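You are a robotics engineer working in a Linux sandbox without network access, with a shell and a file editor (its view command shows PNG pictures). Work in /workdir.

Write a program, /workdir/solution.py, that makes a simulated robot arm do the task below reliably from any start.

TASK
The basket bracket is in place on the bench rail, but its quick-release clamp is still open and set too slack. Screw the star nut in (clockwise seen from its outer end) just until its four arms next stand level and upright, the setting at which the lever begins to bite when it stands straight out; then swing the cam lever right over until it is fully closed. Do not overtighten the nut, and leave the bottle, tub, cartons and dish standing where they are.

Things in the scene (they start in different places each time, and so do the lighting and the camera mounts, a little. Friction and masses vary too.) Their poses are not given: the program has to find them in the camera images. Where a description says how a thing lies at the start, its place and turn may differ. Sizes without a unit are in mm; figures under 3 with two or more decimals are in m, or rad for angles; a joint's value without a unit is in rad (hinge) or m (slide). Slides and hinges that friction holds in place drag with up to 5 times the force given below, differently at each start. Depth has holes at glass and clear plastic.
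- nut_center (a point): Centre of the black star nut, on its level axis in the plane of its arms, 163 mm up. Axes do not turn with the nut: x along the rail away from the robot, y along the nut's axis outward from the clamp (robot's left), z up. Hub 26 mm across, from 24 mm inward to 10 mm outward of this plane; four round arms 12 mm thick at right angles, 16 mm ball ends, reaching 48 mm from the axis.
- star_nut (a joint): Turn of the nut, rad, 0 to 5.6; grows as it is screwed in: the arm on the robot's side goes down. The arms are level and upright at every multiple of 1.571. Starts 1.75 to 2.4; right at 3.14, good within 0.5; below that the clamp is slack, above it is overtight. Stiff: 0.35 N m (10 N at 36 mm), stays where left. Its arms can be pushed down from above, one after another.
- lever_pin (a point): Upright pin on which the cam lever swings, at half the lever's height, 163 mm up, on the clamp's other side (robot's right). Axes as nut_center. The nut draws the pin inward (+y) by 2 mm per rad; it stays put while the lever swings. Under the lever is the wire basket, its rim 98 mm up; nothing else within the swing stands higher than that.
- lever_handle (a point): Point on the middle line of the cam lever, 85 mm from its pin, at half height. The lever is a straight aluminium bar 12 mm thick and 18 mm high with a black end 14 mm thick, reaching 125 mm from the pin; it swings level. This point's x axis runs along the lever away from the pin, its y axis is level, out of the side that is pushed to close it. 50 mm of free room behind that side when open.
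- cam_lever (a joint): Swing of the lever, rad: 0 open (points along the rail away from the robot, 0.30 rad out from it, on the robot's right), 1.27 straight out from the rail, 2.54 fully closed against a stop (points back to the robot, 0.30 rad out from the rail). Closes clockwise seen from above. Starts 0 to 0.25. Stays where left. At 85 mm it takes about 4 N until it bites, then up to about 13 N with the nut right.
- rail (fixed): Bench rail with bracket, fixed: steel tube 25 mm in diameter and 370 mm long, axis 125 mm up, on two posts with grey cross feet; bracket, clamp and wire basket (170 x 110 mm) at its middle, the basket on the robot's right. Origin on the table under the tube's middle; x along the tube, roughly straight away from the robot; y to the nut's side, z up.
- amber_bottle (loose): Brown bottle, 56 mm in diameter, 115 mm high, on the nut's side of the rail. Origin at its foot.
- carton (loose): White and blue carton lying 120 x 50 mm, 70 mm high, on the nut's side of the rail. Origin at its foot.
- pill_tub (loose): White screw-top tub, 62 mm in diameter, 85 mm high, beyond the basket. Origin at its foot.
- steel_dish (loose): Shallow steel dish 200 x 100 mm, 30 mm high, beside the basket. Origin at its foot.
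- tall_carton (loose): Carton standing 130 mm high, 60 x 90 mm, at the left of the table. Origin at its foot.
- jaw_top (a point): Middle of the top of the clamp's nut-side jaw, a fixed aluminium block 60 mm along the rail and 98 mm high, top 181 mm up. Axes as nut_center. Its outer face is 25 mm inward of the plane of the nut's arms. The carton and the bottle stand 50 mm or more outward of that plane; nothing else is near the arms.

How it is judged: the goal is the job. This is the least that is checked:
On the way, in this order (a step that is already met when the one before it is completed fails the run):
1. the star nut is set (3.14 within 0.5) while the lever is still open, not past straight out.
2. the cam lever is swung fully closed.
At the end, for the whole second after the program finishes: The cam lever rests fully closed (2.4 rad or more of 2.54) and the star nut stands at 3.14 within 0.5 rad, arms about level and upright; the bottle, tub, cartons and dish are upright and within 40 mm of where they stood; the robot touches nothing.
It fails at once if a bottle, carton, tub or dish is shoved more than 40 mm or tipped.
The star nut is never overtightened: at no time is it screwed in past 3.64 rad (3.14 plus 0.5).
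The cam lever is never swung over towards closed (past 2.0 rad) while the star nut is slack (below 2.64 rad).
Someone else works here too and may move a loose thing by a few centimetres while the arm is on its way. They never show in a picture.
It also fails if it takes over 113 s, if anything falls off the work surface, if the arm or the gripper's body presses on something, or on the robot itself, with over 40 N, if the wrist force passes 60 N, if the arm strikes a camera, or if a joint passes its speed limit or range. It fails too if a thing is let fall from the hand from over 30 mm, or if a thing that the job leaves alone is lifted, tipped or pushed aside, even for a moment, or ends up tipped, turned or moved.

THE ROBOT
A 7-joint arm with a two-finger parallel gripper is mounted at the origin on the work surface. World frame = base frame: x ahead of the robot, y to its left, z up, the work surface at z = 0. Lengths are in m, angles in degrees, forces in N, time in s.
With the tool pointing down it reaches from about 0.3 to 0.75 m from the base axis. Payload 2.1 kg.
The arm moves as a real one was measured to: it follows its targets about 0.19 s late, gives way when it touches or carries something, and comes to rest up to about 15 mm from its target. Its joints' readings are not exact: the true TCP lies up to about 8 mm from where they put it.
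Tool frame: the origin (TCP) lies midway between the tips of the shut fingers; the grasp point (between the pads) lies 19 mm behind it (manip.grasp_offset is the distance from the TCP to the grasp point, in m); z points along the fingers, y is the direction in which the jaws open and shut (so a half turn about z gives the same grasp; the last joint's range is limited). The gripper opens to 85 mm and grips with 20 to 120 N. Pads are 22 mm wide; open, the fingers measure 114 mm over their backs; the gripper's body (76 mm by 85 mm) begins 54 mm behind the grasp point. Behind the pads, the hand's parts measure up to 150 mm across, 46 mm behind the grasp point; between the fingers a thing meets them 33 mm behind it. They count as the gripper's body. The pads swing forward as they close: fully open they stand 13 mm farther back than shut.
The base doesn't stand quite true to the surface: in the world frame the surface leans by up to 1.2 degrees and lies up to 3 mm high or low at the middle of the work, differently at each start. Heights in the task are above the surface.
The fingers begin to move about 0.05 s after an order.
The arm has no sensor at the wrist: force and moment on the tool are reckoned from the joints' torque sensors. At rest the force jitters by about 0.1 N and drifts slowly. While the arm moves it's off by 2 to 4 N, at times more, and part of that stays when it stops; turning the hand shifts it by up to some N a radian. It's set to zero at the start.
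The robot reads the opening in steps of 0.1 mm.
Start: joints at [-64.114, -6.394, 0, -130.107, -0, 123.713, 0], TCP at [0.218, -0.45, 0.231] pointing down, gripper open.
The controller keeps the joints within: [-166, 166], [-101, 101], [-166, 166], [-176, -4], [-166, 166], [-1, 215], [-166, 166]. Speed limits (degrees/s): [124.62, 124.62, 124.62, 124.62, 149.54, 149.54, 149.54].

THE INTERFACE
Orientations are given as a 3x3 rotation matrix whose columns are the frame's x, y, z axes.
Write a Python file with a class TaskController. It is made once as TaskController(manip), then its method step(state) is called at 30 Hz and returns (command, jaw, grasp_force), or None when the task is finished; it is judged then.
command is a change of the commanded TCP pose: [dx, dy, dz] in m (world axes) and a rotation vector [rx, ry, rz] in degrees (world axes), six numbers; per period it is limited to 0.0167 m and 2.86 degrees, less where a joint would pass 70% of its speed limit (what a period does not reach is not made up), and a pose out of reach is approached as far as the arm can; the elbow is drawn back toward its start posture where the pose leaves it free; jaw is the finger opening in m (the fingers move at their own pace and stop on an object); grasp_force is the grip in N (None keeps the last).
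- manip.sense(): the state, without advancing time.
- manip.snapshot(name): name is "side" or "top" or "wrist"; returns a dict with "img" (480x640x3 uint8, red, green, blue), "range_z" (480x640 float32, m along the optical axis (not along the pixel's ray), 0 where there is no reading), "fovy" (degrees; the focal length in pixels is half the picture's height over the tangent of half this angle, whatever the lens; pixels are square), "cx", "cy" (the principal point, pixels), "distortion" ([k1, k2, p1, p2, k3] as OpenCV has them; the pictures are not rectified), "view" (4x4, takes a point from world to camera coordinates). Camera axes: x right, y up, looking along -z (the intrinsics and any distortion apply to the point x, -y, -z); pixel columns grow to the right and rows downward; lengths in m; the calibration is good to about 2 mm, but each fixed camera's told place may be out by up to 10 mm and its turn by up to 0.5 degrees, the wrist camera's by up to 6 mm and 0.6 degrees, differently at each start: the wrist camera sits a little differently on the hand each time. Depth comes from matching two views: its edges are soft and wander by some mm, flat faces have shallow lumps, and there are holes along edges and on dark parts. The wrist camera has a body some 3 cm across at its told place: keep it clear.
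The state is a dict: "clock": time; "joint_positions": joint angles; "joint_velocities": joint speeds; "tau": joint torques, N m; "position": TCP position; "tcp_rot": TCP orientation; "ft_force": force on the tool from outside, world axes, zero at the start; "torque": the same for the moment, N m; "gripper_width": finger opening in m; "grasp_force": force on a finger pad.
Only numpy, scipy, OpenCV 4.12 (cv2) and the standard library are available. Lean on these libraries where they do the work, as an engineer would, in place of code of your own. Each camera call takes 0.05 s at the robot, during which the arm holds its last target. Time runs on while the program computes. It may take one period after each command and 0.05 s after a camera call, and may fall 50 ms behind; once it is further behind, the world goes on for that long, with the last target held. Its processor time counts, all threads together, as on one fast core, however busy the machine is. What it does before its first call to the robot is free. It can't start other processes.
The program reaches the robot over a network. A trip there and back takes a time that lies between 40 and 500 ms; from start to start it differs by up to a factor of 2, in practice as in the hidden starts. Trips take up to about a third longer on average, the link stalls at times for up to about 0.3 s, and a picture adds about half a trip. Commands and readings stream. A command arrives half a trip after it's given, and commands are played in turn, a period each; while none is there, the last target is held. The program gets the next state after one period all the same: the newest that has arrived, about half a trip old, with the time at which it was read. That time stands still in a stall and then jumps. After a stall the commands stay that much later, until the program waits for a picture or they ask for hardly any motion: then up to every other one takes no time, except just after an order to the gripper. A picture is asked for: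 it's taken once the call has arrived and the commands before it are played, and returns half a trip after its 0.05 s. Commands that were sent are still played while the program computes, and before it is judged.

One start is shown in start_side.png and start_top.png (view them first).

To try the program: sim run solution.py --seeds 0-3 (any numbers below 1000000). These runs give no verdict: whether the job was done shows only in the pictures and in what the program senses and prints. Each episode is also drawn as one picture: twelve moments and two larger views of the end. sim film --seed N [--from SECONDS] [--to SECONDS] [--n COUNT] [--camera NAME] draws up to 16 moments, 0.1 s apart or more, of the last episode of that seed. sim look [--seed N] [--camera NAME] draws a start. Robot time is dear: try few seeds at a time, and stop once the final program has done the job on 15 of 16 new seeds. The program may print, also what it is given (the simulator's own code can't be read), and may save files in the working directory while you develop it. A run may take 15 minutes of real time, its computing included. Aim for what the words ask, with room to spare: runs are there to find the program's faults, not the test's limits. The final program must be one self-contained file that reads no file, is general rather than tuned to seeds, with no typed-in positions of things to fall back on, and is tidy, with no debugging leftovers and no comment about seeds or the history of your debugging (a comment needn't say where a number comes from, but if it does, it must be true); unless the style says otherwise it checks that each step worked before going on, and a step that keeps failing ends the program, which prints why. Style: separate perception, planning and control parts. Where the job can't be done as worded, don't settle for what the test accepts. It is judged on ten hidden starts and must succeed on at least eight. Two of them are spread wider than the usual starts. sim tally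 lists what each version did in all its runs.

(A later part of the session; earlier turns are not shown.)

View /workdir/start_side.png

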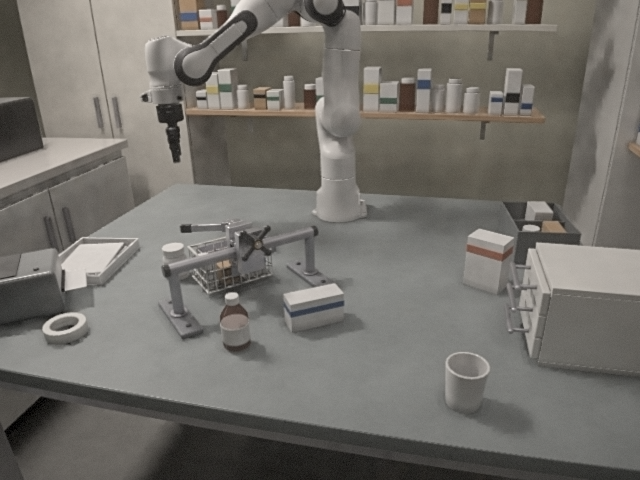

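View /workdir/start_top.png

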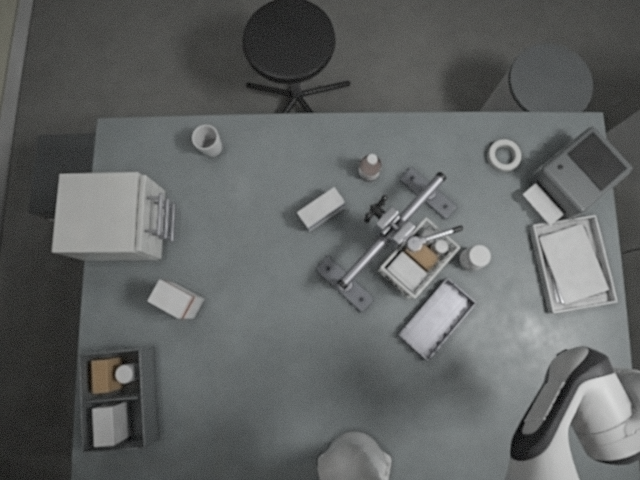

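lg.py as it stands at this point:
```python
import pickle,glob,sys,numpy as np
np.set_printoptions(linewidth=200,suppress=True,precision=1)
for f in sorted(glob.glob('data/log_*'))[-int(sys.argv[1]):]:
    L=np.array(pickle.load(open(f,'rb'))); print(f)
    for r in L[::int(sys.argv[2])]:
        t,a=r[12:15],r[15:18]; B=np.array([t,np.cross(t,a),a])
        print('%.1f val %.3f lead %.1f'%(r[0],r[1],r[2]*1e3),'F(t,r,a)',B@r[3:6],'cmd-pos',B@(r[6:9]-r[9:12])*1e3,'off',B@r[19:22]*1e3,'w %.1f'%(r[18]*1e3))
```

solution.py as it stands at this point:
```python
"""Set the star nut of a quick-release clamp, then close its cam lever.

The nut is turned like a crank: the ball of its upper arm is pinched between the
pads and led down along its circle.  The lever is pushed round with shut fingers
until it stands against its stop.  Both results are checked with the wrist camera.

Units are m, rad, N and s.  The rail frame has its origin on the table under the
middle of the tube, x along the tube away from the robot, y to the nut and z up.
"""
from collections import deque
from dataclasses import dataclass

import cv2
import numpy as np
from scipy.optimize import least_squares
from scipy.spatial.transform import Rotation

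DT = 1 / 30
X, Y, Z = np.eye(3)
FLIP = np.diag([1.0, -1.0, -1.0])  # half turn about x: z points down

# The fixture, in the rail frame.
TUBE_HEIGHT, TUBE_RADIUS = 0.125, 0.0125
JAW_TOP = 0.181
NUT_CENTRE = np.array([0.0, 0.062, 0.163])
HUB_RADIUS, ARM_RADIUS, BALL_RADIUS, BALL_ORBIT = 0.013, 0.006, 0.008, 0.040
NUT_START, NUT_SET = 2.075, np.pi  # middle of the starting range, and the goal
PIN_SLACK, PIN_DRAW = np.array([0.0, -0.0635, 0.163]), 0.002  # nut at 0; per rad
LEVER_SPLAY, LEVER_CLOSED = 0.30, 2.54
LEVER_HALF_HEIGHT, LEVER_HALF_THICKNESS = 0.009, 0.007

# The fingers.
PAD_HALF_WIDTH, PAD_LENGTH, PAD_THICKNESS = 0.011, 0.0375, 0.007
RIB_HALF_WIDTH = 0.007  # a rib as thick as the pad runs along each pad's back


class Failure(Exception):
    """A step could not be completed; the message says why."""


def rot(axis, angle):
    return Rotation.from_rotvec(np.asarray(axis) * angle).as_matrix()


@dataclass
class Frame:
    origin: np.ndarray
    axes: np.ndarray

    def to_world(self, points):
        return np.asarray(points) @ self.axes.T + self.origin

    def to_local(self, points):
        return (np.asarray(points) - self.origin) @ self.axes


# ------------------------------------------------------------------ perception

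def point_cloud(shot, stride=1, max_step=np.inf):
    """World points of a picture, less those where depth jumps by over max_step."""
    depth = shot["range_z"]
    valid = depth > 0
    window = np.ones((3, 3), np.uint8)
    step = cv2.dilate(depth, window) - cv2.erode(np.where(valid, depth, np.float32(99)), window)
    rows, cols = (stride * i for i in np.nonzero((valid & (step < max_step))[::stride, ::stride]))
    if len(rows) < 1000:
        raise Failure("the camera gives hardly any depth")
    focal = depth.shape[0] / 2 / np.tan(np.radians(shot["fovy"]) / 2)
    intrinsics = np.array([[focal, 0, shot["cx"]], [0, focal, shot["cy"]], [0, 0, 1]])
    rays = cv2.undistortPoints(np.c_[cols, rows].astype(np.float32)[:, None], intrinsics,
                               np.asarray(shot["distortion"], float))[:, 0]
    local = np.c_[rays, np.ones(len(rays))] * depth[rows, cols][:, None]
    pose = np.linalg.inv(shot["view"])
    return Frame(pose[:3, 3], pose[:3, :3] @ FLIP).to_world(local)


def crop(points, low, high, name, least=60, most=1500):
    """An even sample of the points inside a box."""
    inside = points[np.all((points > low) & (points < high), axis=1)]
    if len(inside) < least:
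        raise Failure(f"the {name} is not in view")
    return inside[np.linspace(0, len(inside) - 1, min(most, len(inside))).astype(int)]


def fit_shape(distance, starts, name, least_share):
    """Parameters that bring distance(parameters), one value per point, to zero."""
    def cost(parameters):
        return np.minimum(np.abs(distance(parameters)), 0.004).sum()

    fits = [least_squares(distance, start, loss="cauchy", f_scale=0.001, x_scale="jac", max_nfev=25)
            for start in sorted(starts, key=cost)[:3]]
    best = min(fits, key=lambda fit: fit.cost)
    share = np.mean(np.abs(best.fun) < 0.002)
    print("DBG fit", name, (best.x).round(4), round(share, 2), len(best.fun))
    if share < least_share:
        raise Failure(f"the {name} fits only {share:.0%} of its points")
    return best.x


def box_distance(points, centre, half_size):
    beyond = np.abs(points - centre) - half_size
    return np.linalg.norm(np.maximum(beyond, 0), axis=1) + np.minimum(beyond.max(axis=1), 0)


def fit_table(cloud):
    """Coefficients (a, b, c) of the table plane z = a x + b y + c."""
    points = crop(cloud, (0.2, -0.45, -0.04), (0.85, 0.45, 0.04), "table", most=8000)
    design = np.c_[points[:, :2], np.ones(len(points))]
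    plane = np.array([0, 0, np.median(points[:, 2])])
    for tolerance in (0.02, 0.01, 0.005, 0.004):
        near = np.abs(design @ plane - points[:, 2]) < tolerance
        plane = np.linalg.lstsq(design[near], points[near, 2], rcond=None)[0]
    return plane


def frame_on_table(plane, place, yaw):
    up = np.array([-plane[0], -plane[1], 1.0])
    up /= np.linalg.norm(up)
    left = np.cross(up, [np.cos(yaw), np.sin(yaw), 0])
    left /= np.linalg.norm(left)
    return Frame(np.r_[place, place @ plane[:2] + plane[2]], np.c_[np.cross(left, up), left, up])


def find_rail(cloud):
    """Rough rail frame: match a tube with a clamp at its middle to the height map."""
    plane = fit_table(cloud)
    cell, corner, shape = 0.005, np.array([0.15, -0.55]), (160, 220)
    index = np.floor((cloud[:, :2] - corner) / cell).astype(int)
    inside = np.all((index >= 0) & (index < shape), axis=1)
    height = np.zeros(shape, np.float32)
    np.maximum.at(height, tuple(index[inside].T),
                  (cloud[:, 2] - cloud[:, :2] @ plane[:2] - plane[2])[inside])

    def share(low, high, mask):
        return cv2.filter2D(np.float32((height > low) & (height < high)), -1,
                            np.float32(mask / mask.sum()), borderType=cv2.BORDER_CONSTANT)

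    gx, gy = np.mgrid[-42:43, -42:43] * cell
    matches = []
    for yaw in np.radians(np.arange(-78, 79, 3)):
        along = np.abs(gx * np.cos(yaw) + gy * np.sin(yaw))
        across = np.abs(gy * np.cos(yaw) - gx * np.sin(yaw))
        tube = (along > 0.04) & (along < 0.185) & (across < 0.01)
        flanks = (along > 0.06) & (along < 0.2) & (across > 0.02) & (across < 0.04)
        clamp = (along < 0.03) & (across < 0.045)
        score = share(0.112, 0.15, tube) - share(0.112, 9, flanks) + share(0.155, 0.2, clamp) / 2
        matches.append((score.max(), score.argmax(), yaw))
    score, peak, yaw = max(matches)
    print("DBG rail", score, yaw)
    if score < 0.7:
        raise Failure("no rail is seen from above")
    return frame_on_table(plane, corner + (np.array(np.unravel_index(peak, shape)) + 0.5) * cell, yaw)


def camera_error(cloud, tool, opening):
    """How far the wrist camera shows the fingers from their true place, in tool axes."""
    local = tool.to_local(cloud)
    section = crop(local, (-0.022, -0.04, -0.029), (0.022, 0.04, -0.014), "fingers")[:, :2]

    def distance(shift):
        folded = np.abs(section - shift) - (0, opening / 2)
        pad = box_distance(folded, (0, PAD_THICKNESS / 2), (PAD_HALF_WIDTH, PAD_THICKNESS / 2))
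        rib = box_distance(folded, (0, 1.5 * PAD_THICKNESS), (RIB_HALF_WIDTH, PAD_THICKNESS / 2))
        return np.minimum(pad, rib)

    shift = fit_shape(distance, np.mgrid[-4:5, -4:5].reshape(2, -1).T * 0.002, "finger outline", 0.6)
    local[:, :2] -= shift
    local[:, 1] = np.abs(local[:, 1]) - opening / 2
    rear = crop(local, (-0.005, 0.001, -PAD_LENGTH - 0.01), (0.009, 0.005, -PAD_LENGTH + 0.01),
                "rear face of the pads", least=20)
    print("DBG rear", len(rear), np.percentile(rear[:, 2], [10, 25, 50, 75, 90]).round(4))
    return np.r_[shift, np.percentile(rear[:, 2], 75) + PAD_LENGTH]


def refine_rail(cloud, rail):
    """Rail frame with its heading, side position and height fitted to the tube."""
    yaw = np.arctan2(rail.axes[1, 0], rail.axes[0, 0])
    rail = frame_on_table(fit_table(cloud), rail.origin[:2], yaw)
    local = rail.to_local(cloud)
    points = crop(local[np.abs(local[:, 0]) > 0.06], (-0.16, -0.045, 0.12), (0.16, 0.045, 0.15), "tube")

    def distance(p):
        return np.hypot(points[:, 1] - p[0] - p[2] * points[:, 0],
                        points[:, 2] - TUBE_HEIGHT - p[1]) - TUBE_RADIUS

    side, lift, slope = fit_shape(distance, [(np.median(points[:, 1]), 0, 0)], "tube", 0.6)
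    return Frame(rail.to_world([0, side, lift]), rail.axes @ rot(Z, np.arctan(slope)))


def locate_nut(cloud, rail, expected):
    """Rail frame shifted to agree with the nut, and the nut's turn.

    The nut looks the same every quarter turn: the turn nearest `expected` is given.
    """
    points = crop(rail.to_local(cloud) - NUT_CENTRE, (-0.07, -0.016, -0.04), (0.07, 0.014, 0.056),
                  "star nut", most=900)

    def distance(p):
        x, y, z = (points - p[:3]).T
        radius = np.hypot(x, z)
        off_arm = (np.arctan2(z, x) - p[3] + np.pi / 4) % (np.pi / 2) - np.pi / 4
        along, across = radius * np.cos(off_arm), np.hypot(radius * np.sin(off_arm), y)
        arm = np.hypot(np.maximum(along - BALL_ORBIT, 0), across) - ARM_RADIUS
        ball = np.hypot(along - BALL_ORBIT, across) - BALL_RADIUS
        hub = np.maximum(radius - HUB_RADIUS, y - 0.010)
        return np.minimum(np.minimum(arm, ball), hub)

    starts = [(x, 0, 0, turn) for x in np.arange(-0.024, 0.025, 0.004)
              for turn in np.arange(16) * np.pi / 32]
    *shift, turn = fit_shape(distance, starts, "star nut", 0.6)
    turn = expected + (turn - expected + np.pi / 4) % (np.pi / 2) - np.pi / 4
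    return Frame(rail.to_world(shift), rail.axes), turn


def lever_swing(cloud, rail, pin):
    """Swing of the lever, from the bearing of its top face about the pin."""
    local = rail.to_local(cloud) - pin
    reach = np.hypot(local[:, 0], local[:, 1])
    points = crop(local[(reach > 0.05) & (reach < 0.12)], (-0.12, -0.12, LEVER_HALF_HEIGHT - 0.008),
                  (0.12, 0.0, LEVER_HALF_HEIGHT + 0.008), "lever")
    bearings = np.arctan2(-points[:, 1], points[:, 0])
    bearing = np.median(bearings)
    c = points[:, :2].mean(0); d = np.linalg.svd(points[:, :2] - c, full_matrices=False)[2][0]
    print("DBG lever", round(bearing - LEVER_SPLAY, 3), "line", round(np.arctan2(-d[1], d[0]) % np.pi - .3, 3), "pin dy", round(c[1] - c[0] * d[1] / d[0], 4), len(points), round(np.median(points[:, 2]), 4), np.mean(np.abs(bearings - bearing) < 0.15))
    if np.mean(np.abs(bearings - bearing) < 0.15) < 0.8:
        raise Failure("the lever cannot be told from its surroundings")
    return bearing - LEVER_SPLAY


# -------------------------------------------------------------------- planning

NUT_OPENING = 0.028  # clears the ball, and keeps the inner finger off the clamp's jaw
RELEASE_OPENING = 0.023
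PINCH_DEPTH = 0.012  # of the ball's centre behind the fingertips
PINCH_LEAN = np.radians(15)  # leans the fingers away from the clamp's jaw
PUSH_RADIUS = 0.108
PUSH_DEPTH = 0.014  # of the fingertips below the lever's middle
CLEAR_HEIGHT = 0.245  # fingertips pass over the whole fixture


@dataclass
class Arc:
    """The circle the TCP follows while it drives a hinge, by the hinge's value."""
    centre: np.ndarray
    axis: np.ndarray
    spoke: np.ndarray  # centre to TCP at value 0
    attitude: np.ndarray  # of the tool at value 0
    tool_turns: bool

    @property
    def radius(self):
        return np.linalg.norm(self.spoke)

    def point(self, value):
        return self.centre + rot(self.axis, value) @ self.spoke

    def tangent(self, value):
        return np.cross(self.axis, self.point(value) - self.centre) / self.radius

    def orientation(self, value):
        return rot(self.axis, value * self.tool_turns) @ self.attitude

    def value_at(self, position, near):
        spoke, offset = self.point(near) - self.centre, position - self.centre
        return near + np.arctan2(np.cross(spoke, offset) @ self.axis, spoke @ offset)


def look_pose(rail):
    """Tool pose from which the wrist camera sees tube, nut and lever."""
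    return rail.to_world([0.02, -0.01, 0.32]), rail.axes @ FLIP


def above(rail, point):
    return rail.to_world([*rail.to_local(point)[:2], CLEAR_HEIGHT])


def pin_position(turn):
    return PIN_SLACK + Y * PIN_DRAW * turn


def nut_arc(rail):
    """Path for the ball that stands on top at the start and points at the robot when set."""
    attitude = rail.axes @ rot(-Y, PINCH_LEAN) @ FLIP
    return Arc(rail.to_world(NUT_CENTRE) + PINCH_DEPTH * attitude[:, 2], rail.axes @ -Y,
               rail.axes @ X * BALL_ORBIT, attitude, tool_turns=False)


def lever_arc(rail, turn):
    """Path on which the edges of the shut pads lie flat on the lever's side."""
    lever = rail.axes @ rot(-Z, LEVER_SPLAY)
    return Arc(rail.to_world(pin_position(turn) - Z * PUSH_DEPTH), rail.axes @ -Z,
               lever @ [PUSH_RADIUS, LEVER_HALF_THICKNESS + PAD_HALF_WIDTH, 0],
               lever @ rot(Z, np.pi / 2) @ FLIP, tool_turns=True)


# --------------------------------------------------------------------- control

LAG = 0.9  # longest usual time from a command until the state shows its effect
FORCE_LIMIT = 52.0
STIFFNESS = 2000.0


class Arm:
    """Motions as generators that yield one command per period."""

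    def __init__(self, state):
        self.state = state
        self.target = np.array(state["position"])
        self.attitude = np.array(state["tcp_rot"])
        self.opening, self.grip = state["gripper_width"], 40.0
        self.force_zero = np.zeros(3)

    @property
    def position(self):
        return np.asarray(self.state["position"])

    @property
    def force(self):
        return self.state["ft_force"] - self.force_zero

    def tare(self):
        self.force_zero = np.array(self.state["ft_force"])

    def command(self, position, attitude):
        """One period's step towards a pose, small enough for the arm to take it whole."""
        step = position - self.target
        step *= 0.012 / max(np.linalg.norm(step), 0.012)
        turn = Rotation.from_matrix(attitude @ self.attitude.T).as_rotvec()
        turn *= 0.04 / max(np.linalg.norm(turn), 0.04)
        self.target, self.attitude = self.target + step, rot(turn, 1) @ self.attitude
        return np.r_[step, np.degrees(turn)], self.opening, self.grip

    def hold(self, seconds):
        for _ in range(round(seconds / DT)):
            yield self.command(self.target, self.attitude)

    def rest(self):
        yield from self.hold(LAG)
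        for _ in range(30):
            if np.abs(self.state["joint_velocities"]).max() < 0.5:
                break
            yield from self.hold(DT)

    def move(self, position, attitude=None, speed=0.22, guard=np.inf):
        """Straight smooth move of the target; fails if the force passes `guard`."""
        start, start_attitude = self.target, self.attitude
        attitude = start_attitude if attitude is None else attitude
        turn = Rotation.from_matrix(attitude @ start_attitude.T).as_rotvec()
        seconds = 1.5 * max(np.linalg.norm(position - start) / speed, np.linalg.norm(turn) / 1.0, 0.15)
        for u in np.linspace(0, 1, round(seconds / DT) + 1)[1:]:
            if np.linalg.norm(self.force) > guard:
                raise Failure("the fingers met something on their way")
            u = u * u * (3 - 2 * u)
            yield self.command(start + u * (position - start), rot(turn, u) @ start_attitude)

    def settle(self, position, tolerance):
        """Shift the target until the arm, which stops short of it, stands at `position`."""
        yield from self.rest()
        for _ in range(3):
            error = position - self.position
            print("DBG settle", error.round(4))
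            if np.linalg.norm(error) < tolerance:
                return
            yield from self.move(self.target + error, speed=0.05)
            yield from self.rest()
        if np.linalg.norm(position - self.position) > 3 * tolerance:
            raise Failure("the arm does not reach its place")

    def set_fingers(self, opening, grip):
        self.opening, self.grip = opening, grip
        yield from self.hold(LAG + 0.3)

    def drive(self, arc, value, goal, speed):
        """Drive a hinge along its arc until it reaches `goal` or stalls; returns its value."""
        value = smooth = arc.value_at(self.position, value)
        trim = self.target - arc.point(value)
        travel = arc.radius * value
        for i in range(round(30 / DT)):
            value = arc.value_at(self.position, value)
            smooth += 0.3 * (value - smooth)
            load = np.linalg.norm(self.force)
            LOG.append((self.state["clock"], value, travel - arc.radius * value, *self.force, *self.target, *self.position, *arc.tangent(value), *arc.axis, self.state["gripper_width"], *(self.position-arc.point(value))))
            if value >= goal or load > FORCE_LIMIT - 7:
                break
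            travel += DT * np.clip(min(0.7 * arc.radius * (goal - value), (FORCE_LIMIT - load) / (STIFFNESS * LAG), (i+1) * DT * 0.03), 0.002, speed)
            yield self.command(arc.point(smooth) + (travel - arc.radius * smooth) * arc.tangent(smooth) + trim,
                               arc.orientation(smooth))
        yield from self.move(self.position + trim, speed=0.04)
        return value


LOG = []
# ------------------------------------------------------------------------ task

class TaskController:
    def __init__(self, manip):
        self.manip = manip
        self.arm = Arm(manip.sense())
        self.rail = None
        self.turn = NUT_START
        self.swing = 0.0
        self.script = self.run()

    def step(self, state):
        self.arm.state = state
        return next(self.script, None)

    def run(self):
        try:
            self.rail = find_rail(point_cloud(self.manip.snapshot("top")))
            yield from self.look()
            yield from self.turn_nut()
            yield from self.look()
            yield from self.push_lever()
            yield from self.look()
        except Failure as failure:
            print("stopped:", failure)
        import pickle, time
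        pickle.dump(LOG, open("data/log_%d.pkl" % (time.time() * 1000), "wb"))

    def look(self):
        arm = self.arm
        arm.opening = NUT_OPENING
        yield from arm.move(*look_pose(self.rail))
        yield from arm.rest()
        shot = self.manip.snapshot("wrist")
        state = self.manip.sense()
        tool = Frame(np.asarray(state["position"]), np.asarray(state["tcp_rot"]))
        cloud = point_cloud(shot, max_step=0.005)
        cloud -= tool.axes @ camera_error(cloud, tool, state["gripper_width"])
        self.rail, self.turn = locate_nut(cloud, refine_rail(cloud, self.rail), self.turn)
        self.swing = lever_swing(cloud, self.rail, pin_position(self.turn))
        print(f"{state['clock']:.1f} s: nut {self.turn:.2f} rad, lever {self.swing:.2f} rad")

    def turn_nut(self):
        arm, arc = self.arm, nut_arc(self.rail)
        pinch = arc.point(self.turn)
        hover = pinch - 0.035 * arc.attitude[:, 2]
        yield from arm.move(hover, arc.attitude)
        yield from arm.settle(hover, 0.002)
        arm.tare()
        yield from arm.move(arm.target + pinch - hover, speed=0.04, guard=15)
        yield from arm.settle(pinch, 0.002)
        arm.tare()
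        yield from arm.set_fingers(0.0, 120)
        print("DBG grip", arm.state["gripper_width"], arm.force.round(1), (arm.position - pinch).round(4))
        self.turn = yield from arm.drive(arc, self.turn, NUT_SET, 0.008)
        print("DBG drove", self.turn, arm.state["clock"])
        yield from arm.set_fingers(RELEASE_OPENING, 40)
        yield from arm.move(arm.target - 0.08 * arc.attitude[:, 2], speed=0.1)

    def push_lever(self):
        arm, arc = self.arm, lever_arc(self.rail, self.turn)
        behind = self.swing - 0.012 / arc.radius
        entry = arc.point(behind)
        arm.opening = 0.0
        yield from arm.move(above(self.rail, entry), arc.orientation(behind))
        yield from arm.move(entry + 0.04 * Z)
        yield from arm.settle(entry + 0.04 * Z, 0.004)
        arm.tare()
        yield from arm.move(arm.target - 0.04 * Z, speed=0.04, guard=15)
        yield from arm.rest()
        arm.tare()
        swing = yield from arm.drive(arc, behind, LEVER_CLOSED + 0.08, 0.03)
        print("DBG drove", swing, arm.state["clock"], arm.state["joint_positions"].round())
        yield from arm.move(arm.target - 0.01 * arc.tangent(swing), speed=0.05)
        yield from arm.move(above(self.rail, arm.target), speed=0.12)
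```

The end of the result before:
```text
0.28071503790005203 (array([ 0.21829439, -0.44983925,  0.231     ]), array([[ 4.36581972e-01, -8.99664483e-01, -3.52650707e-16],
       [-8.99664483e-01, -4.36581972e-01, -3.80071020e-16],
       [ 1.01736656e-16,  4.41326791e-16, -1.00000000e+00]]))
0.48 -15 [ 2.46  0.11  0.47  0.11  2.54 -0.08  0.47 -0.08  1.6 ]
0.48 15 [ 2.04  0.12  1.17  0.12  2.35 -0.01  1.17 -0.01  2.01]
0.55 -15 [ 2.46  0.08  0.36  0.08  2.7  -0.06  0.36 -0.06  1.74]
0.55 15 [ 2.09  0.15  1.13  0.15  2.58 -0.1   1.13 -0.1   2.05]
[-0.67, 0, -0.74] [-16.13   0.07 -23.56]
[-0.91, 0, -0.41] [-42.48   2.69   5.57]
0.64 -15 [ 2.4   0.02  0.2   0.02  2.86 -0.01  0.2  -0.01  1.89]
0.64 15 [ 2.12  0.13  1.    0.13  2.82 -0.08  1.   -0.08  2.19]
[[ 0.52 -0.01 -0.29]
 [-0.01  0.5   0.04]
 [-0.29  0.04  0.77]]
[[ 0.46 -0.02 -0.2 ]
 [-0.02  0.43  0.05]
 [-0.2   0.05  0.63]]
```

```bash
cd /workdir; python3 - <<'E'
s=open('solution.py').read()
s=s[:s.index('# -------------------------------------------------------------------- planning')]
s=s.replace('''The nut is turned like a crank: the ball of its upper arm is pinched between the
pads and led down along its circle.  The lever is pushed round with shut fingers
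until it stands against its stop.  Both results are checked with the wrist camera.
''','''The ball of the nut's upper arm is seated in the groove between the slightly parted
fingertips and pushed along its circle until that arm is level.  The lever is pushed
round with shut fingers until it stands against its stop.  Both results are checked
with the wrist camera.
''').replace("from collections import deque\n","")
s+='''# -------------------------------------------------------------------- planning

LOOK_OPENING = 0.028  # shows both pads to the wrist camera
CLEAR_HEIGHT = 0.245  # fingertips pass over the whole fixture
# The hand leans behind the ball at first and away from the following arm at the end.
END_LEAN, LEAN_RATE = np.radians(10), 0.3
SEAT_ANGLE = np.radians(15)  # the ball is touched this far outward of its rear pole
LEAST_GROOVE = 0.008
PUSH_RADIUS = 0.104
PUSH_DEPTH = 0.016  # of the fingertips below the lever's middle


@dataclass
class Stroke:
    """How the tool pushes a hinge round, as a function of the hinge's value."""
    centre: np.ndarray
    axis: np.ndarray
    spoke: np.ndarray  # from the centre to the pushing point, at value 0
    pusher: np.ndarray  # the pushing point in the tool frame
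    attitude: np.ndarray  # of the tool at value 0
    tool_rate: float  # turn of the tool per turn of the hinge
    goal: float
    speed: float
    force_limit: float
    max_stray: float  # further off its circle, the pushing point has slipped off
    seat_force: float = 0.0  # towards the axis
    seat_share: float = 0.0  # more of it, as a share of the push
    stop_zone: float = np.inf  # a stall beyond this value is the hinge's stop

    @property
    def radius(self):
        return np.linalg.norm(self.spoke)

    def outward(self, value):
        return rot(self.axis, value) @ self.spoke / self.radius

    def tangent(self, value):
        return np.cross(self.axis, self.outward(value))

    def pose(self, value):
        attitude = rot(self.axis, value * self.tool_rate) @ self.attitude
        return self.centre + self.radius * self.outward(value) - attitude @ self.pusher, attitude

    def track(self, tool, near):
        """The hinge's value that goes with a tool pose, and the distance off the circle."""
        offset = tool.to_world(self.pusher) - self.centre
        value = near + np.arctan2(self.tangent(near) @ offset, self.outward(near) @ offset)
        return value, np.linalg.norm(offset - self.radius * self.outward(value))


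def look_pose(rail):
    """Tool pose from which the wrist camera sees tube, nut and lever."""
    return rail.to_world([0.02, -0.01, 0.32]), rail.axes @ FLIP


def above(rail, point):
    return rail.to_world([*rail.to_local(point)[:2], CLEAR_HEIGHT])


def pin_position(turn):
    return PIN_SLACK + Y * PIN_DRAW * turn


def plan_nut(rail, turn):
    """Finger opening and stroke for the arm that points at the robot once the nut is set.

    The fingers open along the rail.  With the ball seated between them, the tip edge
    of the far pad lies behind the ball and rolls on it for the rest of the stroke.
    """
    lean = END_LEAN - LEAN_RATE * (NUT_SET - turn)
    edge_angle = NUT_SET - turn - SEAT_ANGLE + lean  # from the tool's axis, seen from the ball
    groove = max(2 * BALL_RADIUS * np.sin(min(edge_angle, np.radians(50))) - 0.001, LEAST_GROOVE)
    edge = rot(-Y, lean) @ [groove / 2, 0, np.sqrt(BALL_RADIUS ** 2 - groove ** 2 / 4) - 0.0005]
    attitude = rot(-Y, lean - LEAN_RATE * turn) @ rot(Z, np.pi / 2) @ FLIP
    return groove, Stroke(
        centre=rail.to_world(NUT_CENTRE), axis=rail.axes @ -Y,
        spoke=rail.axes @ (X * BALL_ORBIT + rot(Y, turn) @ edge), pusher=Y * groove / 2,
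        attitude=rail.axes @ attitude, tool_rate=LEAN_RATE, goal=NUT_SET, speed=0.012,
        force_limit=53.0, max_stray=0.011, seat_force=4.0, seat_share=0.15)


def plan_lever(rail, turn):
    """Stroke in which the edges of the shut pads lie flat on the lever's side."""
    lever = rail.axes @ rot(-Z, LEVER_SPLAY)
    return Stroke(
        centre=rail.to_world(pin_position(turn) - Z * PUSH_DEPTH), axis=rail.axes @ -Z,
        spoke=lever @ [PUSH_RADIUS, LEVER_HALF_THICKNESS, 0], pusher=-X * PAD_HALF_WIDTH,
        attitude=lever @ rot(Z, np.pi / 2) @ FLIP, tool_rate=1.0, goal=LEVER_CLOSED + 0.12,
        speed=0.03, force_limit=46.0, max_stray=0.022, stop_zone=LEVER_CLOSED - 0.05)


# --------------------------------------------------------------------- control

USUAL_LAG, LONG_LAG = 0.45, 0.9  # from a command until the state shows its effect
# How the arm gives way at the TCP, m/N; axes: away from the base, to the left, up.
COMPLIANCE = np.array([[2.35, 0, 0.7], [0, 2.4, 0], [0.7, 0, 1.9]]) * 1e-3


class Arm:
    """Motions as generators that yield one command per period."""

    def __init__(self, state):
        self.state = state
        self.target = np.array(state["position"])
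        self.attitude = np.array(state["tcp_rot"])
        self.opening = state["gripper_width"]
        self.force_zero = np.zeros(3)

    @property
    def position(self):
        return np.asarray(self.state["position"])

    @property
    def tool(self):
        return Frame(self.position, np.asarray(self.state["tcp_rot"]))

    @property
    def load(self):
        return np.linalg.norm(self.state["ft_force"] - self.force_zero)

    @property
    def compliance(self):
        heading = rot(Z, np.arctan2(self.position[1], self.position[0]))
        return heading @ COMPLIANCE @ heading.T

    def tare(self):
        self.force_zero = np.array(self.state["ft_force"])

    def command(self, position, attitude):
        """One period's step towards a pose, small enough for the arm to take it whole."""
        step = position - self.target
        step *= 0.012 / max(np.linalg.norm(step), 0.012)
        turn = Rotation.from_matrix(attitude @ self.attitude.T).as_rotvec()
        turn *= 0.04 / max(np.linalg.norm(turn), 0.04)
        self.target, self.attitude = self.target + step, rot(turn, 1) @ self.attitude
        return np.r_[step, np.degrees(turn)], self.opening, 40.0

    def rest(self):
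        """Wait until the commands are played and the arm stands still."""
        for tick in range(round(2 * LONG_LAG / DT)):
            if tick * DT >= LONG_LAG and np.abs(self.state["joint_velocities"]).max() < 0.5:
                return
            yield self.command(self.target, self.attitude)

    def move(self, position, attitude=None, speed=0.22, guard=np.inf):
        """Straight smooth move of the target; fails if the load passes `guard`."""
        start, start_attitude = self.target, self.attitude
        attitude = start_attitude if attitude is None else attitude
        turn = Rotation.from_matrix(attitude @ start_attitude.T).as_rotvec()
        seconds = 1.5 * max(np.linalg.norm(position - start) / speed, np.linalg.norm(turn), 0.15)
        for u in np.linspace(0, 1, round(seconds / DT) + 1)[1:]:
            if self.load > guard:
                raise Failure("the fingers met something on their way")
            u = u * u * (3 - 2 * u)
            yield self.command(start + u * (position - start), rot(turn, u) @ start_attitude)

    def push(self, stroke, value, trim):
        """Push a hinge along its stroke, then take the force off; returns the value reached.

        The arm is soft, so the target runs ahead of the hinge by whatever force it takes
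        to keep up.  `trim` is the target's offset from the TCP when the arm stands free.
        """
        value, _ = stroke.track(self.tool, value)
        travel, speed = stroke.radius * value, 0.0
        expected = stall_value = value
        stall_travel, force = travel, 0.0
        for _ in range(round(30 / DT)):
            now, stray = stroke.track(self.tool, value)
            LOG.append((self.state["clock"], now, force, *(self.state["ft_force"] - self.force_zero), *self.target, *self.position, *stroke.tangent(now), *stroke.axis, self.state["gripper_width"], *(self.tool.to_world(stroke.pusher) - stroke.centre - stroke.radius * stroke.outward(now))))
            if stray > stroke.max_stray:
                print("the fingers slipped off")
                break
            value = now
            if value > stall_value + 0.001 / stroke.radius:
                stall_value, stall_travel = value, travel
            spare_force = stroke.force_limit - max(self.load, force - 5)
            at_stop = value > stroke.stop_zone and travel > stall_travel + 0.012
            if value >= stroke.goal or at_stop or spare_force < 0:
                break

            wanted = min(stroke.speed, speed + 0.03 * DT, 0.0015 * spare_force,
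                         0.7 * stroke.radius * (stroke.goal - value))
            speed = max(wanted, 0.003)
            travel += speed * DT
            moving = travel < stall_travel + 0.005
            advance = 0.2 * (value + moving * speed * USUAL_LAG / stroke.radius - expected)
            expected += advance
            tangent, compliance = stroke.tangent(expected), self.compliance
            force += (speed * DT - stroke.radius * advance) / (tangent @ compliance @ tangent)
            seat = stroke.seat_force + stroke.seat_share * max(force, 0)
            position, attitude = stroke.pose(expected)
            lead = compliance @ (force * tangent - seat * stroke.outward(expected))
            yield self.command(position + trim + lead, attitude)
        yield from self.move(self.position + trim, speed=0.12)
        return value


LOG = []
# ------------------------------------------------------------------------ task

NUT_SHORT, NUT_OVER = 0.2, 0.45  # how far from NUT_SET the nut may be seen to stand
LEVER_SHORT = 0.06
ATTEMPTS = 3


class TaskController:
    def __init__(self, manip):
        self.manip = manip
        self.arm = Arm(manip.sense())
        self.rail = None
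        self.camera_error = None
        self.turn = NUT_START
        self.swing = 0.0
        self.script = self.run()

    def step(self, state):
        self.arm.state = state
        return next(self.script, None)

    def run(self):
        try:
            self.rail = find_rail(point_cloud(self.manip.snapshot("top")))
            yield from self.survey()
            yield from self.repeat(self.turn_nut, lambda: self.turn > NUT_SET - NUT_SHORT,
                                   "the nut does not reach its setting")
            if self.turn > NUT_SET + NUT_OVER:
                raise Failure("the nut is overtight")
            yield from self.repeat(self.swing_lever, lambda: self.swing > LEVER_CLOSED - LEVER_SHORT,
                                   "the lever does not close")
            print("done: the nut is set and the lever is closed")
        except Failure as failure:
            print("stopped:", failure)
        import pickle, time  # DBG
        pickle.dump(LOG, open("data/log_%d.pkl" % (time.time() * 1000), "wb"))  # DBG

    def repeat(self, action, achieved, complaint):
        """Do an action until the camera confirms its result."""
        for _ in range(ATTEMPTS):
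            if achieved():
                return
            try:
                yield from action()
            except Failure as failure:
                print("attempt broken off:", failure)
            yield from self.arm.move(above(self.rail, self.arm.target), speed=0.15)
            yield from self.survey()
        if not achieved():
            raise Failure(complaint)

    def wrist_cloud(self):
        shot = self.manip.snapshot("wrist")
        self.arm.state = self.manip.sense()
        return point_cloud(shot, max_step=0.005)

    def survey(self):
        """Measure rail, nut and lever from above."""
        arm = self.arm
        arm.opening = LOOK_OPENING
        yield from arm.move(*look_pose(self.rail))
        for tries_left in reversed(range(ATTEMPTS)):
            yield from arm.rest()
            try:
                cloud = self.wrist_cloud()
                self.camera_error = camera_error(cloud, arm.tool, arm.state["gripper_width"])
                cloud -= arm.tool.axes @ self.camera_error
                self.rail, self.turn = locate_nut(cloud, refine_rail(cloud, self.rail), self.turn)
                self.swing = lever_swing(cloud, self.rail, pin_position(self.turn))
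                break
            except Failure:
                if not tries_left:
                    raise
        print(f"{arm.state['clock']:.1f} s: nut {self.turn:.2f} rad, lever {self.swing:.2f} rad")

    def turn_nut(self):
        arm = self.arm
        arm.opening, stroke = plan_nut(self.rail, self.turn)
        seat, attitude = stroke.pose(self.turn)
        yield from arm.move(seat - 0.05 * attitude[:, 2], attitude)
        yield from arm.move(seat - 0.022 * attitude[:, 2], speed=0.06)
        yield from arm.rest()

        # Seen next to the fingertips, the nut's place is free of the arm's own errors.
        cloud = self.wrist_cloud() - arm.tool.axes @ self.camera_error
        rail, self.turn = locate_nut(cloud[arm.tool.to_local(cloud)[:, 2] > 0.003], self.rail, self.turn)
        arm.opening, stroke = plan_nut(rail, self.turn)
        seat, attitude = stroke.pose(self.turn)
        trim = arm.target - arm.position
        arm.tare()
        yield from arm.move(seat + trim - 0.012 * attitude[:, 2], attitude, speed=0.03, guard=15)
        yield from arm.rest()
        print("DBG hover", (arm.tool.to_local(seat)).round(4), trim.round(4), arm.opening, arm.state["gripper_width"])
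        trim = arm.target - arm.position
        press = arm.compliance @ attitude[:, 2] * stroke.seat_force
        yield from arm.move(seat + trim + press, speed=0.03, guard=15)
        yield from arm.rest()
        print("DBG seat", (arm.tool.to_local(seat)).round(4), round(arm.load, 1), arm.state["joint_positions"].round())
        if np.linalg.norm(arm.position - seat) > 0.008:
            raise Failure("the ball is not seated between the fingertips")

        self.turn = yield from arm.push(stroke, self.turn, trim)
        print("DBG drove", self.turn, arm.state["clock"])

    def swing_lever(self):
        arm, stroke = self.arm, plan_lever(self.rail, self.turn)
        behind = self.swing - 0.012 / stroke.radius
        entry, attitude = stroke.pose(behind)
        arm.opening = 0.0
        yield from arm.move(above(self.rail, entry), attitude)
        yield from arm.move(entry + 0.045 * Z, speed=0.1)
        yield from arm.rest()
        trim = arm.target - arm.position
        arm.tare()
        yield from arm.move(entry + trim, speed=0.05, guard=15)
        yield from arm.rest()
        print("DBG entry", (arm.tool.to_local(entry)).round(4), round(arm.load, 1))
        if abs(arm.position[2] - entry[2]) > 0.01:
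            raise Failure("the fingers do not get down behind the lever")

        arm.tare()
        swing = yield from arm.push(stroke, behind, trim)
        print("DBG drove", swing, arm.state["clock"], arm.state["joint_positions"].round())
        yield from arm.move(arm.target - 0.015 * stroke.tangent(swing), speed=0.06)
'''
s=s.replace('''    c = points[:, :2].mean(0); d = np.linalg.svd(points[:, :2] - c, full_matrices=False)[2][0]\n''','')
import re
s=re.sub(r'    print\("DBG (lever|rear).*\n','',s)
open('solution.py','w').write(s)
E
python3 -c "
from solution import *
np.set_printoptions(precision=4,suppress=True)
r=Frame(np.zeros(3),np.eye(3))
for t in (1.6,1.75,2.4,2.9):
  g,a=plan_nut(r,t); print(t,g,a.radius)
  for v in (t,3.14): p,R=a.pose(v); print('  ',p,R[:,1],R[:,2],NUT_CENTRE+rot(-Y,v)@X*.04)
a=plan_lever(r,3.14); print(a.pose(0),a.pose(2.54))
"
sed -i "s/lead %.1f'%(r\[0\],r\[1\],r\[2\]\*1e3)/f %.1f'%(r[0],r[1],r[2])/" lg.py
sim run solution.py --seeds 0-1; python3 lg.py 2 20
```

```text
1.6 0.01125671108990365 0.04372955517060279
   [0.0003 0.062  0.208 ] [ 0.9588 -0.     -0.284 ] [-0.284   0.     -0.9588] [-0.0012  0.062   0.203 ]
   [-0.0487  0.062   0.1691] [ 0.9849 -0.      0.1732] [ 0.1732  0.     -0.9849] [-0.04    0.062   0.1631]
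1.75 0.01125671108990365 0.04304045255316044
   [-0.0059  0.062   0.2074] [ 0.9706 -0.     -0.2406] [-0.2406  0.     -0.9706] [-0.0071  0.062   0.2024]
   [-0.048   0.062   0.1694] [ 0.9849 -0.      0.1732] [ 0.1732  0.     -0.9849] [-0.04    0.062   0.1631]
2.4 0.008 0.04171397321417362
   [-0.0292  0.062   0.1964] [ 0.9989 -0.     -0.0479] [-0.0479  0.     -0.9989] [-0.0295  0.062   0.19  ]
   [-0.045   0.062   0.1699] [ 0.9849 -0.      0.1732] [ 0.1732  0.     -0.9849] [-0.04    0.062   0.1631]
2.9 0.008 0.03910622424288222
   [-0.0395  0.062   0.179 ] [ 0.9948 -0.      0.1019] [ 0.1019  0.     -0.9948] [-0.0388  0.062   0.1726]
   [-0.0423  0.062   0.1698] [ 0.9849 -0.      0.1732] [ 0.1732  0.     -0.9849] [-0.04    0.062   0.1631]
(array([ 0.1047, -0.0708,  0.147 ]), array([[ 0.2955,  0.9553,  0.    ],
       [ 0.9553, -0.2955,  0.    ],
       [ 0.    ,  0.    , -1.    ]])) (array([-0.094 , -0.1053,  0.147 ]), array([[ 0.297 , -0.9549,  0.    ],
       [-0.9549, -0.297 ,  0.    ],
       [ 0.    ,  0.    , -1.    ]]))
seed 0: ran (54.15 s, 1.4 s of it while the program computed)
  peaks (forces smoothed over 0.04 s; joint_speed as a share of its limit): {'wrist_N': 25.19, 'joint_speed': 0.43}
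  printed:
    DBG rail 1.2785685 -0.3665191429188092
    DBG fit finger outline [ 0.0036 -0.0022] 1.0 1500
    DBG fit tube [-0.0078 -0.0004 -0.0327] 1.0 1500
    DBG fit star nut [ 2.300e-03  8.000e-04 -2.000e-04  7.088e-01] 1.0 900
    7.7 s: nut 2.28 rad, lever 0.23 rad
    DBG fit star nut [-0.0014  0.0019  0.0015  0.7168] 1.0 900
    DBG hover [0.0007 0.0004 0.0128] [0.0033 0.0014 0.0001] 0.008 0.007986
    DBG seat [0.0008 0.0005 0.0002] 6.4 [   6.    5.    2. -120.    2.  120.  -60.]
    DBG drove 3.145821184727338 23.3167
    DBG fit finger outline [ 0.0035 -0.0024] 1.0 1500
    DBG fit tube [-0.0001 -0.0004 -0.0008] 1.0 1500
    DBG fit star nut [ 5.000e-04  8.000e-04 -1.000e-04  1.073e-01] 1.0 900
    28.2 s: nut 3.25 rad, lever 0.23 rad
    DBG entry [0.0001 0.0004 0.002 ] 1.1
    DBG drove 2.5451984683436377 47.3833 [ -10.  -15.    4. -153.   -2.  137.   93.]
    DBG fit finger outline [ 0.0035 -0.0024] 1.0 1500
    DBG fit tube [-0.001  -0.0004 -0.0006] 0.99 1500
    DBG fit star nut [-2.000e-04  9.000e-04 -1.000e-04  1.062e-01] 1.0 900
    52.5 s: nut 3.25 rad, lever 2.55 rad
    done: the nut is set and the lever is closed
seed 1: ran (54.68 s, 0.97 s of it while the program computed)
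  peaks (forces smoothed over 0.04 s; joint_speed as a share of its limit): {'wrist_N': 23.02, 'joint_speed': 0.39}
  printed:
    DBG rail 1.2773206 0.20943951023931956
    DBG fit finger outline [0.0026 0.0037] 1.0 1500
    DBG fit tube [-0.0207 -0.0009 -0.0354] 0.99 1500
    DBG fit star nut [9.100e-03 6.000e-04 3.000e-04 3.863e-01] 1.0 900
    7.3 s: nut 1.96 rad, lever 0.10 rad
    DBG fit star nut [-0.0015  0.001   0.0005  0.3849] 1.0 900
    DBG hover [0.0007 0.0008 0.013 ] [ 0.0036 -0.0002  0.0001] 0.009822345491441904 0.009801
    DBG seat [ 0.0006 -0.0001  0.0004] 6.1 [   7.   10.    1. -111.   -1.  110.  -90.]
    DBG drove 3.143608485547369 24.675
    DBG fit finger outline [0.0026 0.0037] 1.0 1500
    DBG fit tube [-0.0004 -0.0008  0.0008] 1.0 1500
    DBG fit star nut [0.0002 0.0008 0.0001 0.0607] 1.0 900
    29.3 s: nut 3.20 rad, lever 0.11 rad
    DBG entry [0.0031 0.0005 0.0021] 1.1
    DBG drove 2.5342230503810352 48.2917 [ -10.   -1.   -2. -138.   -3.  139.   55.]
    DBG fit finger outline [0.0026 0.0036] 1.0 1500
    DBG fit tube [-0.0008 -0.0008  0.0023] 0.99 1500
    DBG fit star nut [0.     0.0004 0.0002 0.0593] 1.0 900
    53.1 s: nut 3.20 rad, lever 2.55 rad
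    done: the nut is set and the lever is closed
seed 0 drawn, picture: /workdir/pics/film_9_0.png
seed 1 drawn, picture: /workdir/pics/film_9_1.png
2 run
data/log_1799216502751.pkl
17.8 val 2.294 f 0.0 F(t,r,a) [-3.2  5.3  1.5] cmd-pos [ 4.6 -7.5 -2.5] off [-0.   0.5  0.8] w 8.0
18.4 val 2.288 f 1.6 F(t,r,a) [-1.5  5.1  1.6] cmd-pos [ 4.7 -9.1 -2.3] off [-0.   0.4  0.8] w 8.0
19.1 val 2.294 f 5.3 F(t,r,a) [-3.5  6.6  2.3] cmd-pos [13.  -9.8 -1.4] off [-0.   0.3  0.7] w 8.0
19.7 val 2.303 f 8.0 F(t,r,a) [-6.8  8.   2.2] cmd-pos [ 20.6 -10.4  -0.8] off [0.  0.2 0.7] w 8.0
20.4 val 2.330 f 10.3 F(t,r,a) [-9.3  8.4  2.4] cmd-pos [ 27.2 -10.8  -0.2] off [0.  0.2 0.7] w 8.0
21.1 val 2.486 f 9.7 F(t,r,a) [-10.7   8.4   3. ] cmd-pos [ 26.4 -10.5   0.3] off [ 0.  -0.   0.5] w 8.0
21.7 val 2.711 f 9.4 F(t,r,a) [-9.6  6.9  1.1] cmd-pos [23.  -9.2  0.6] off [-0.   0.2  0.3] w 8.0
22.4 val 2.972 f 8.2 F(t,r,a) [-9.4  7.   0.1] cmd-pos [16.4 -8.5  0.5] off [-0.   0.2 -0. ] w 8.0
23.1 val 3.146 f 6.2 F(t,r,a) [-9.2  6.3  0.6] cmd-pos [10.4 -9.6 -0.1] off [-0.   0.1 -0.4] w 8.0
35.5 val 0.118 f 2.5 F(t,r,a) [ 0.1 -0.1  0.2] cmd-pos [4.  2.  1.6] off [ 0.  -0.4 -2.2] w 0.0
36.2 val 0.176 f 4.1 F(t,r,a) [-0.4 -0.1 -0.4] cmd-pos [16.8 -0.1 -0.3] off [-0.   1.4  0.7] w 0.0
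36.9 val 0.238 f 11.6 F(t,r,a) [-4.2 -1.7 -0.3] cmd-pos [30.1 -2.6  1.3] off [-0.   2.4  2.7] w 0.0
37.5 val 0.420 f 11.1 F(t,r,a) [-4.1 -1.2 -0.9] cmd-pos [31.  -2.7  0.9] off [-0.   3.1  3.9] w 0.0
38.2 val 0.607 f 11.3 F(t,r,a) [-4.4 -1.1 -0.3] cmd-pos [31.5 -3.5  1.5] off [0. 3. 4.] w 0.0
38.9 val 0.793 f 11.6 F(t,r,a) [-5.3 -2.5  0.3] cmd-pos [32.1 -4.2  2.1] off [0.  2.9 4.2] w -0.0
39.5 val 0.982 f 11.8 F(t,r,a) [-4.5 -4.6 -0.1] cmd-pos [32.7 -4.9  2.5] off [-0.   2.7  4.3] w -0.0
40.2 val 1.176 f 11.7 F(t,r,a) [-4.1 -4.7  0. ] cmd-pos [32.9 -5.3  2.4] off [-0.   2.6  4.5] w -0.0
40.9 val 1.358 f 11.9 F(t,r,a) [-3.  -5.6 -0.6] cmd-pos [34.4 -6.1  2.2] off [0.  2.3 4.6] w -0.0
41.5 val 1.536 f 12.6 F(t,r,a) [-4.6 -5.6  0.7] cmd-pos [36.4 -6.9  2.3] off [-0.   2.5  4.5] w -0.0
42.2 val 1.722 f 13.0 F(t,r,a) [-6.4 -5.2  1.5] cmd-pos [37.8 -7.5  1.8] off [0.  2.8 4.4] w -0.0
42.9 val 1.915 f 12.7 F(t,r,a) [-5.  -5.7 -0.9] cmd-pos [38.5 -8.   0.6] off [0.  3.1 4.2] w -0.0
43.5 val 2.105 f 12.7 F(t,r,a) [-3.8 -3.6 -0.9] cmd-pos [39.5 -7.8 -1. ] off [-0.   2.8  4.2] w -0.0
44.2 val 2.272 f 14.2 F(t,r,a) [-3.8 -4.9 -0.1] cmd-pos [42.8 -7.8 -2. ] off [0.  2.8 4.1] w -0.0
44.9 val 2.396 f 16.6 F(t,r,a) [-4.6 -4.8  0.5] cmd-pos [46.8 -7.7 -2.5] off [0.  2.9 3.9] w -0.0
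45.5 val 2.540 f 15.0 F(t,r,a) [-9.  -4.1  0. ] cmd-pos [40.8 -5.9 -4.1] off [0.  2.8 3.7] w -0.0
46.2 val 2.544 f 18.3 F(t,r,a) [-14.   -3.2  -0.9] cmd-pos [46.  -6.6 -3.8] off [-0.   2.8  3.7] w -0.0
data/log_1799216506406.pkl
17.2 val 1.951 f 0.0 F(t,r,a) [ 0.9  6.  -0.4] cmd-pos [ 2.6 -9.  -0.6] off [0.  0.3 0.6] w 9.8
17.8 val 1.945 f 1.7 F(t,r,a) [ 2.7  7.3 -0.8] cmd-pos [  4.8 -10.1  -0.6] off [0.  0.2 0.7] w 9.8
18.5 val 1.954 f 5.5 F(t,r,a) [ 0.3  7.8 -0.2] cmd-pos [ 13.2 -12.9  -0.7] off [0.  0.2 0.6] w 9.8
19.2 val 1.965 f 8.4 F(t,r,a) [-3.  10.1 -0. ] cmd-pos [ 21.  -14.9  -0.7] off [-0.   0.   0.6] w 9.8
19.8 val 2.004 f 9.7 F(t,r,a) [-5.1 10.4  0.6] cmd-pos [ 27.1 -16.3  -0.7] off [-0.  -0.1  0.6] w 9.8
20.5 val 2.110 f 10.4 F(t,r,a) [-5.9 10.1  0.3] cmd-pos [ 30.4 -15.7  -0.7] off [-0.  -0.4  0.5] w 9.8
21.2 val 2.317 f 10.5 F(t,r,a) [-7.6  9.7  1.4] cmd-pos [ 29.7 -11.2  -0.7] off [-0.  -1.6  0.5] w 9.8
21.8 val 2.544 f 9.9 F(t,r,a) [-8.6  9.3 -0.3] cmd-pos [26.4 -7.3 -0.6] off [-0.  -3.1  0.5] w 9.8
22.5 val 2.751 f 9.5 F(t,r,a) [-8.6  9.4 -0.4] cmd-pos [23.2 -5.3 -0.4] off [ 0.  -4.1  0.3] w 9.8
23.2 val 2.956 f 9.2 F(t,r,a) [-9.9  8.4 -1.9] cmd-pos [18.9 -2.8 -0.2] off [-0.  -5.5  0.1] w 9.8
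23.8 val 3.096 f 8.0 F(t,r,a) [-10.2   7.5  -1.5] cmd-pos [14.4 -2.7  0. ] off [-0.  -6.3 -0.1] w 9.8
35.3 val 0.020 f -0.1 F(t,r,a) [ 0. -0. -0.] cmd-pos [2.4 4.6 0.2] off [ 0.  -0.8 -2.1] w 0.0
36.0 val 0.075 f -0.5 F(t,r,a) [-2.  -0.2 -0.4] cmd-pos [5.6 5.5 0.1] off [-0.  -0.7 -2. ] w 0.0
36.6 val 0.083 f 7.2 F(t,r,a) [-4.3  0.8  1.4] cmd-pos [23.9  3.9  0.9] off [-0.  -0.7 -2. ] w -0.0
37.3 val 0.222 f 8.1 F(t,r,a) [-4.8 -1.4 -1. ] cmd-pos [28.8  3.8  1.1] off [-0.   0.5 -1.3] w 0.0
38.0 val 0.401 f 8.2 F(t,r,a) [-6.7 -1.1 -0.9] cmd-pos [29.4  1.6  0.5] off [-0.   2.6  0.1] w 0.0
38.7 val 0.583 f 8.8 F(t,r,a) [-7.1  0.9 -1.6] cmd-pos [29.6  1.3  1.1] off [-0.   2.9  0.5] w 0.0
39.3 val 0.761 f 9.3 F(t,r,a) [-7.8  0.3 -1.7] cmd-pos [30.2  1.   1.8] off [0.  3.1 0.8] w 0.0
40.0 val 0.941 f 10.0 F(t,r,a) [-6.9  0.  -1.6] cmd-pos [30.6  0.6  2.6] off [0.  3.2 1. ] w 0.0
40.7 val 1.098 f 11.3 F(t,r,a) [-8.4  0.6 -2.4] cmd-pos [33.5 -0.2  3.8] off [0.  3.3 1.2] w 0.0
41.3 val 1.269 f 12.1 F(t,r,a) [-9.9  0.9 -2.7] cmd-pos [35.  -0.9  4.7] off [0.  3.3 1.4] w 0.0
42.0 val 1.421 f 13.8 F(t,r,a) [-11.1   2.2  -3. ] cmd-pos [38.7 -2.1  6.3] off [0.  3.3 1.5] w -0.0
42.7 val 1.577 f 15.5 F(t,r,a) [-12.2   2.5  -2.2] cmd-pos [42.  -2.9  7.7] off [-0.   3.2  1.6] w -0.0
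43.3 val 1.739 f 16.7 F(t,r,a) [-13.3   2.9  -2.3] cmd-pos [44.8 -4.   8.6] off [-0.   3.3  1.6] w -0.0
44.0 val 1.914 f 17.6 F(t,r,a) [-14.6   4.2  -4.4] cmd-pos [46.4 -4.9  8.9] off [0.  3.2 1.7] w -0.0
44.7 val 2.092 f 18.4 F(t,r,a) [-16.    4.5  -2.8] cmd-pos [47.9 -5.7  8.8] off [0.  3.2 1.6] w -0.0
45.3 val 2.291 f 18.6 F(t,r,a) [-18.3   3.9  -3.2] cmd-pos [47.3 -5.3  7. ] off [0.  2.7 2.2] w -0.0
46.0 val 2.475 f 18.2 F(t,r,a) [-20.7   3.6  -1. ] cmd-pos [42.4 -3.8  4.7] off [0.  2.  2.9] w -0.0
46.6 val 2.534 f 18.2 F(t,r,a) [-25.1   5.3   0.2] cmd-pos [43.2 -5.   4.1] off [0.  1.9 2.7] w -0.0
47.3 val 2.534 f 22.3 F(t,r,a) [-27.8   5.9   0.8] cmd-pos [49.2 -4.6  6.5] off [-0.   1.9  2.7] w -0.0
```

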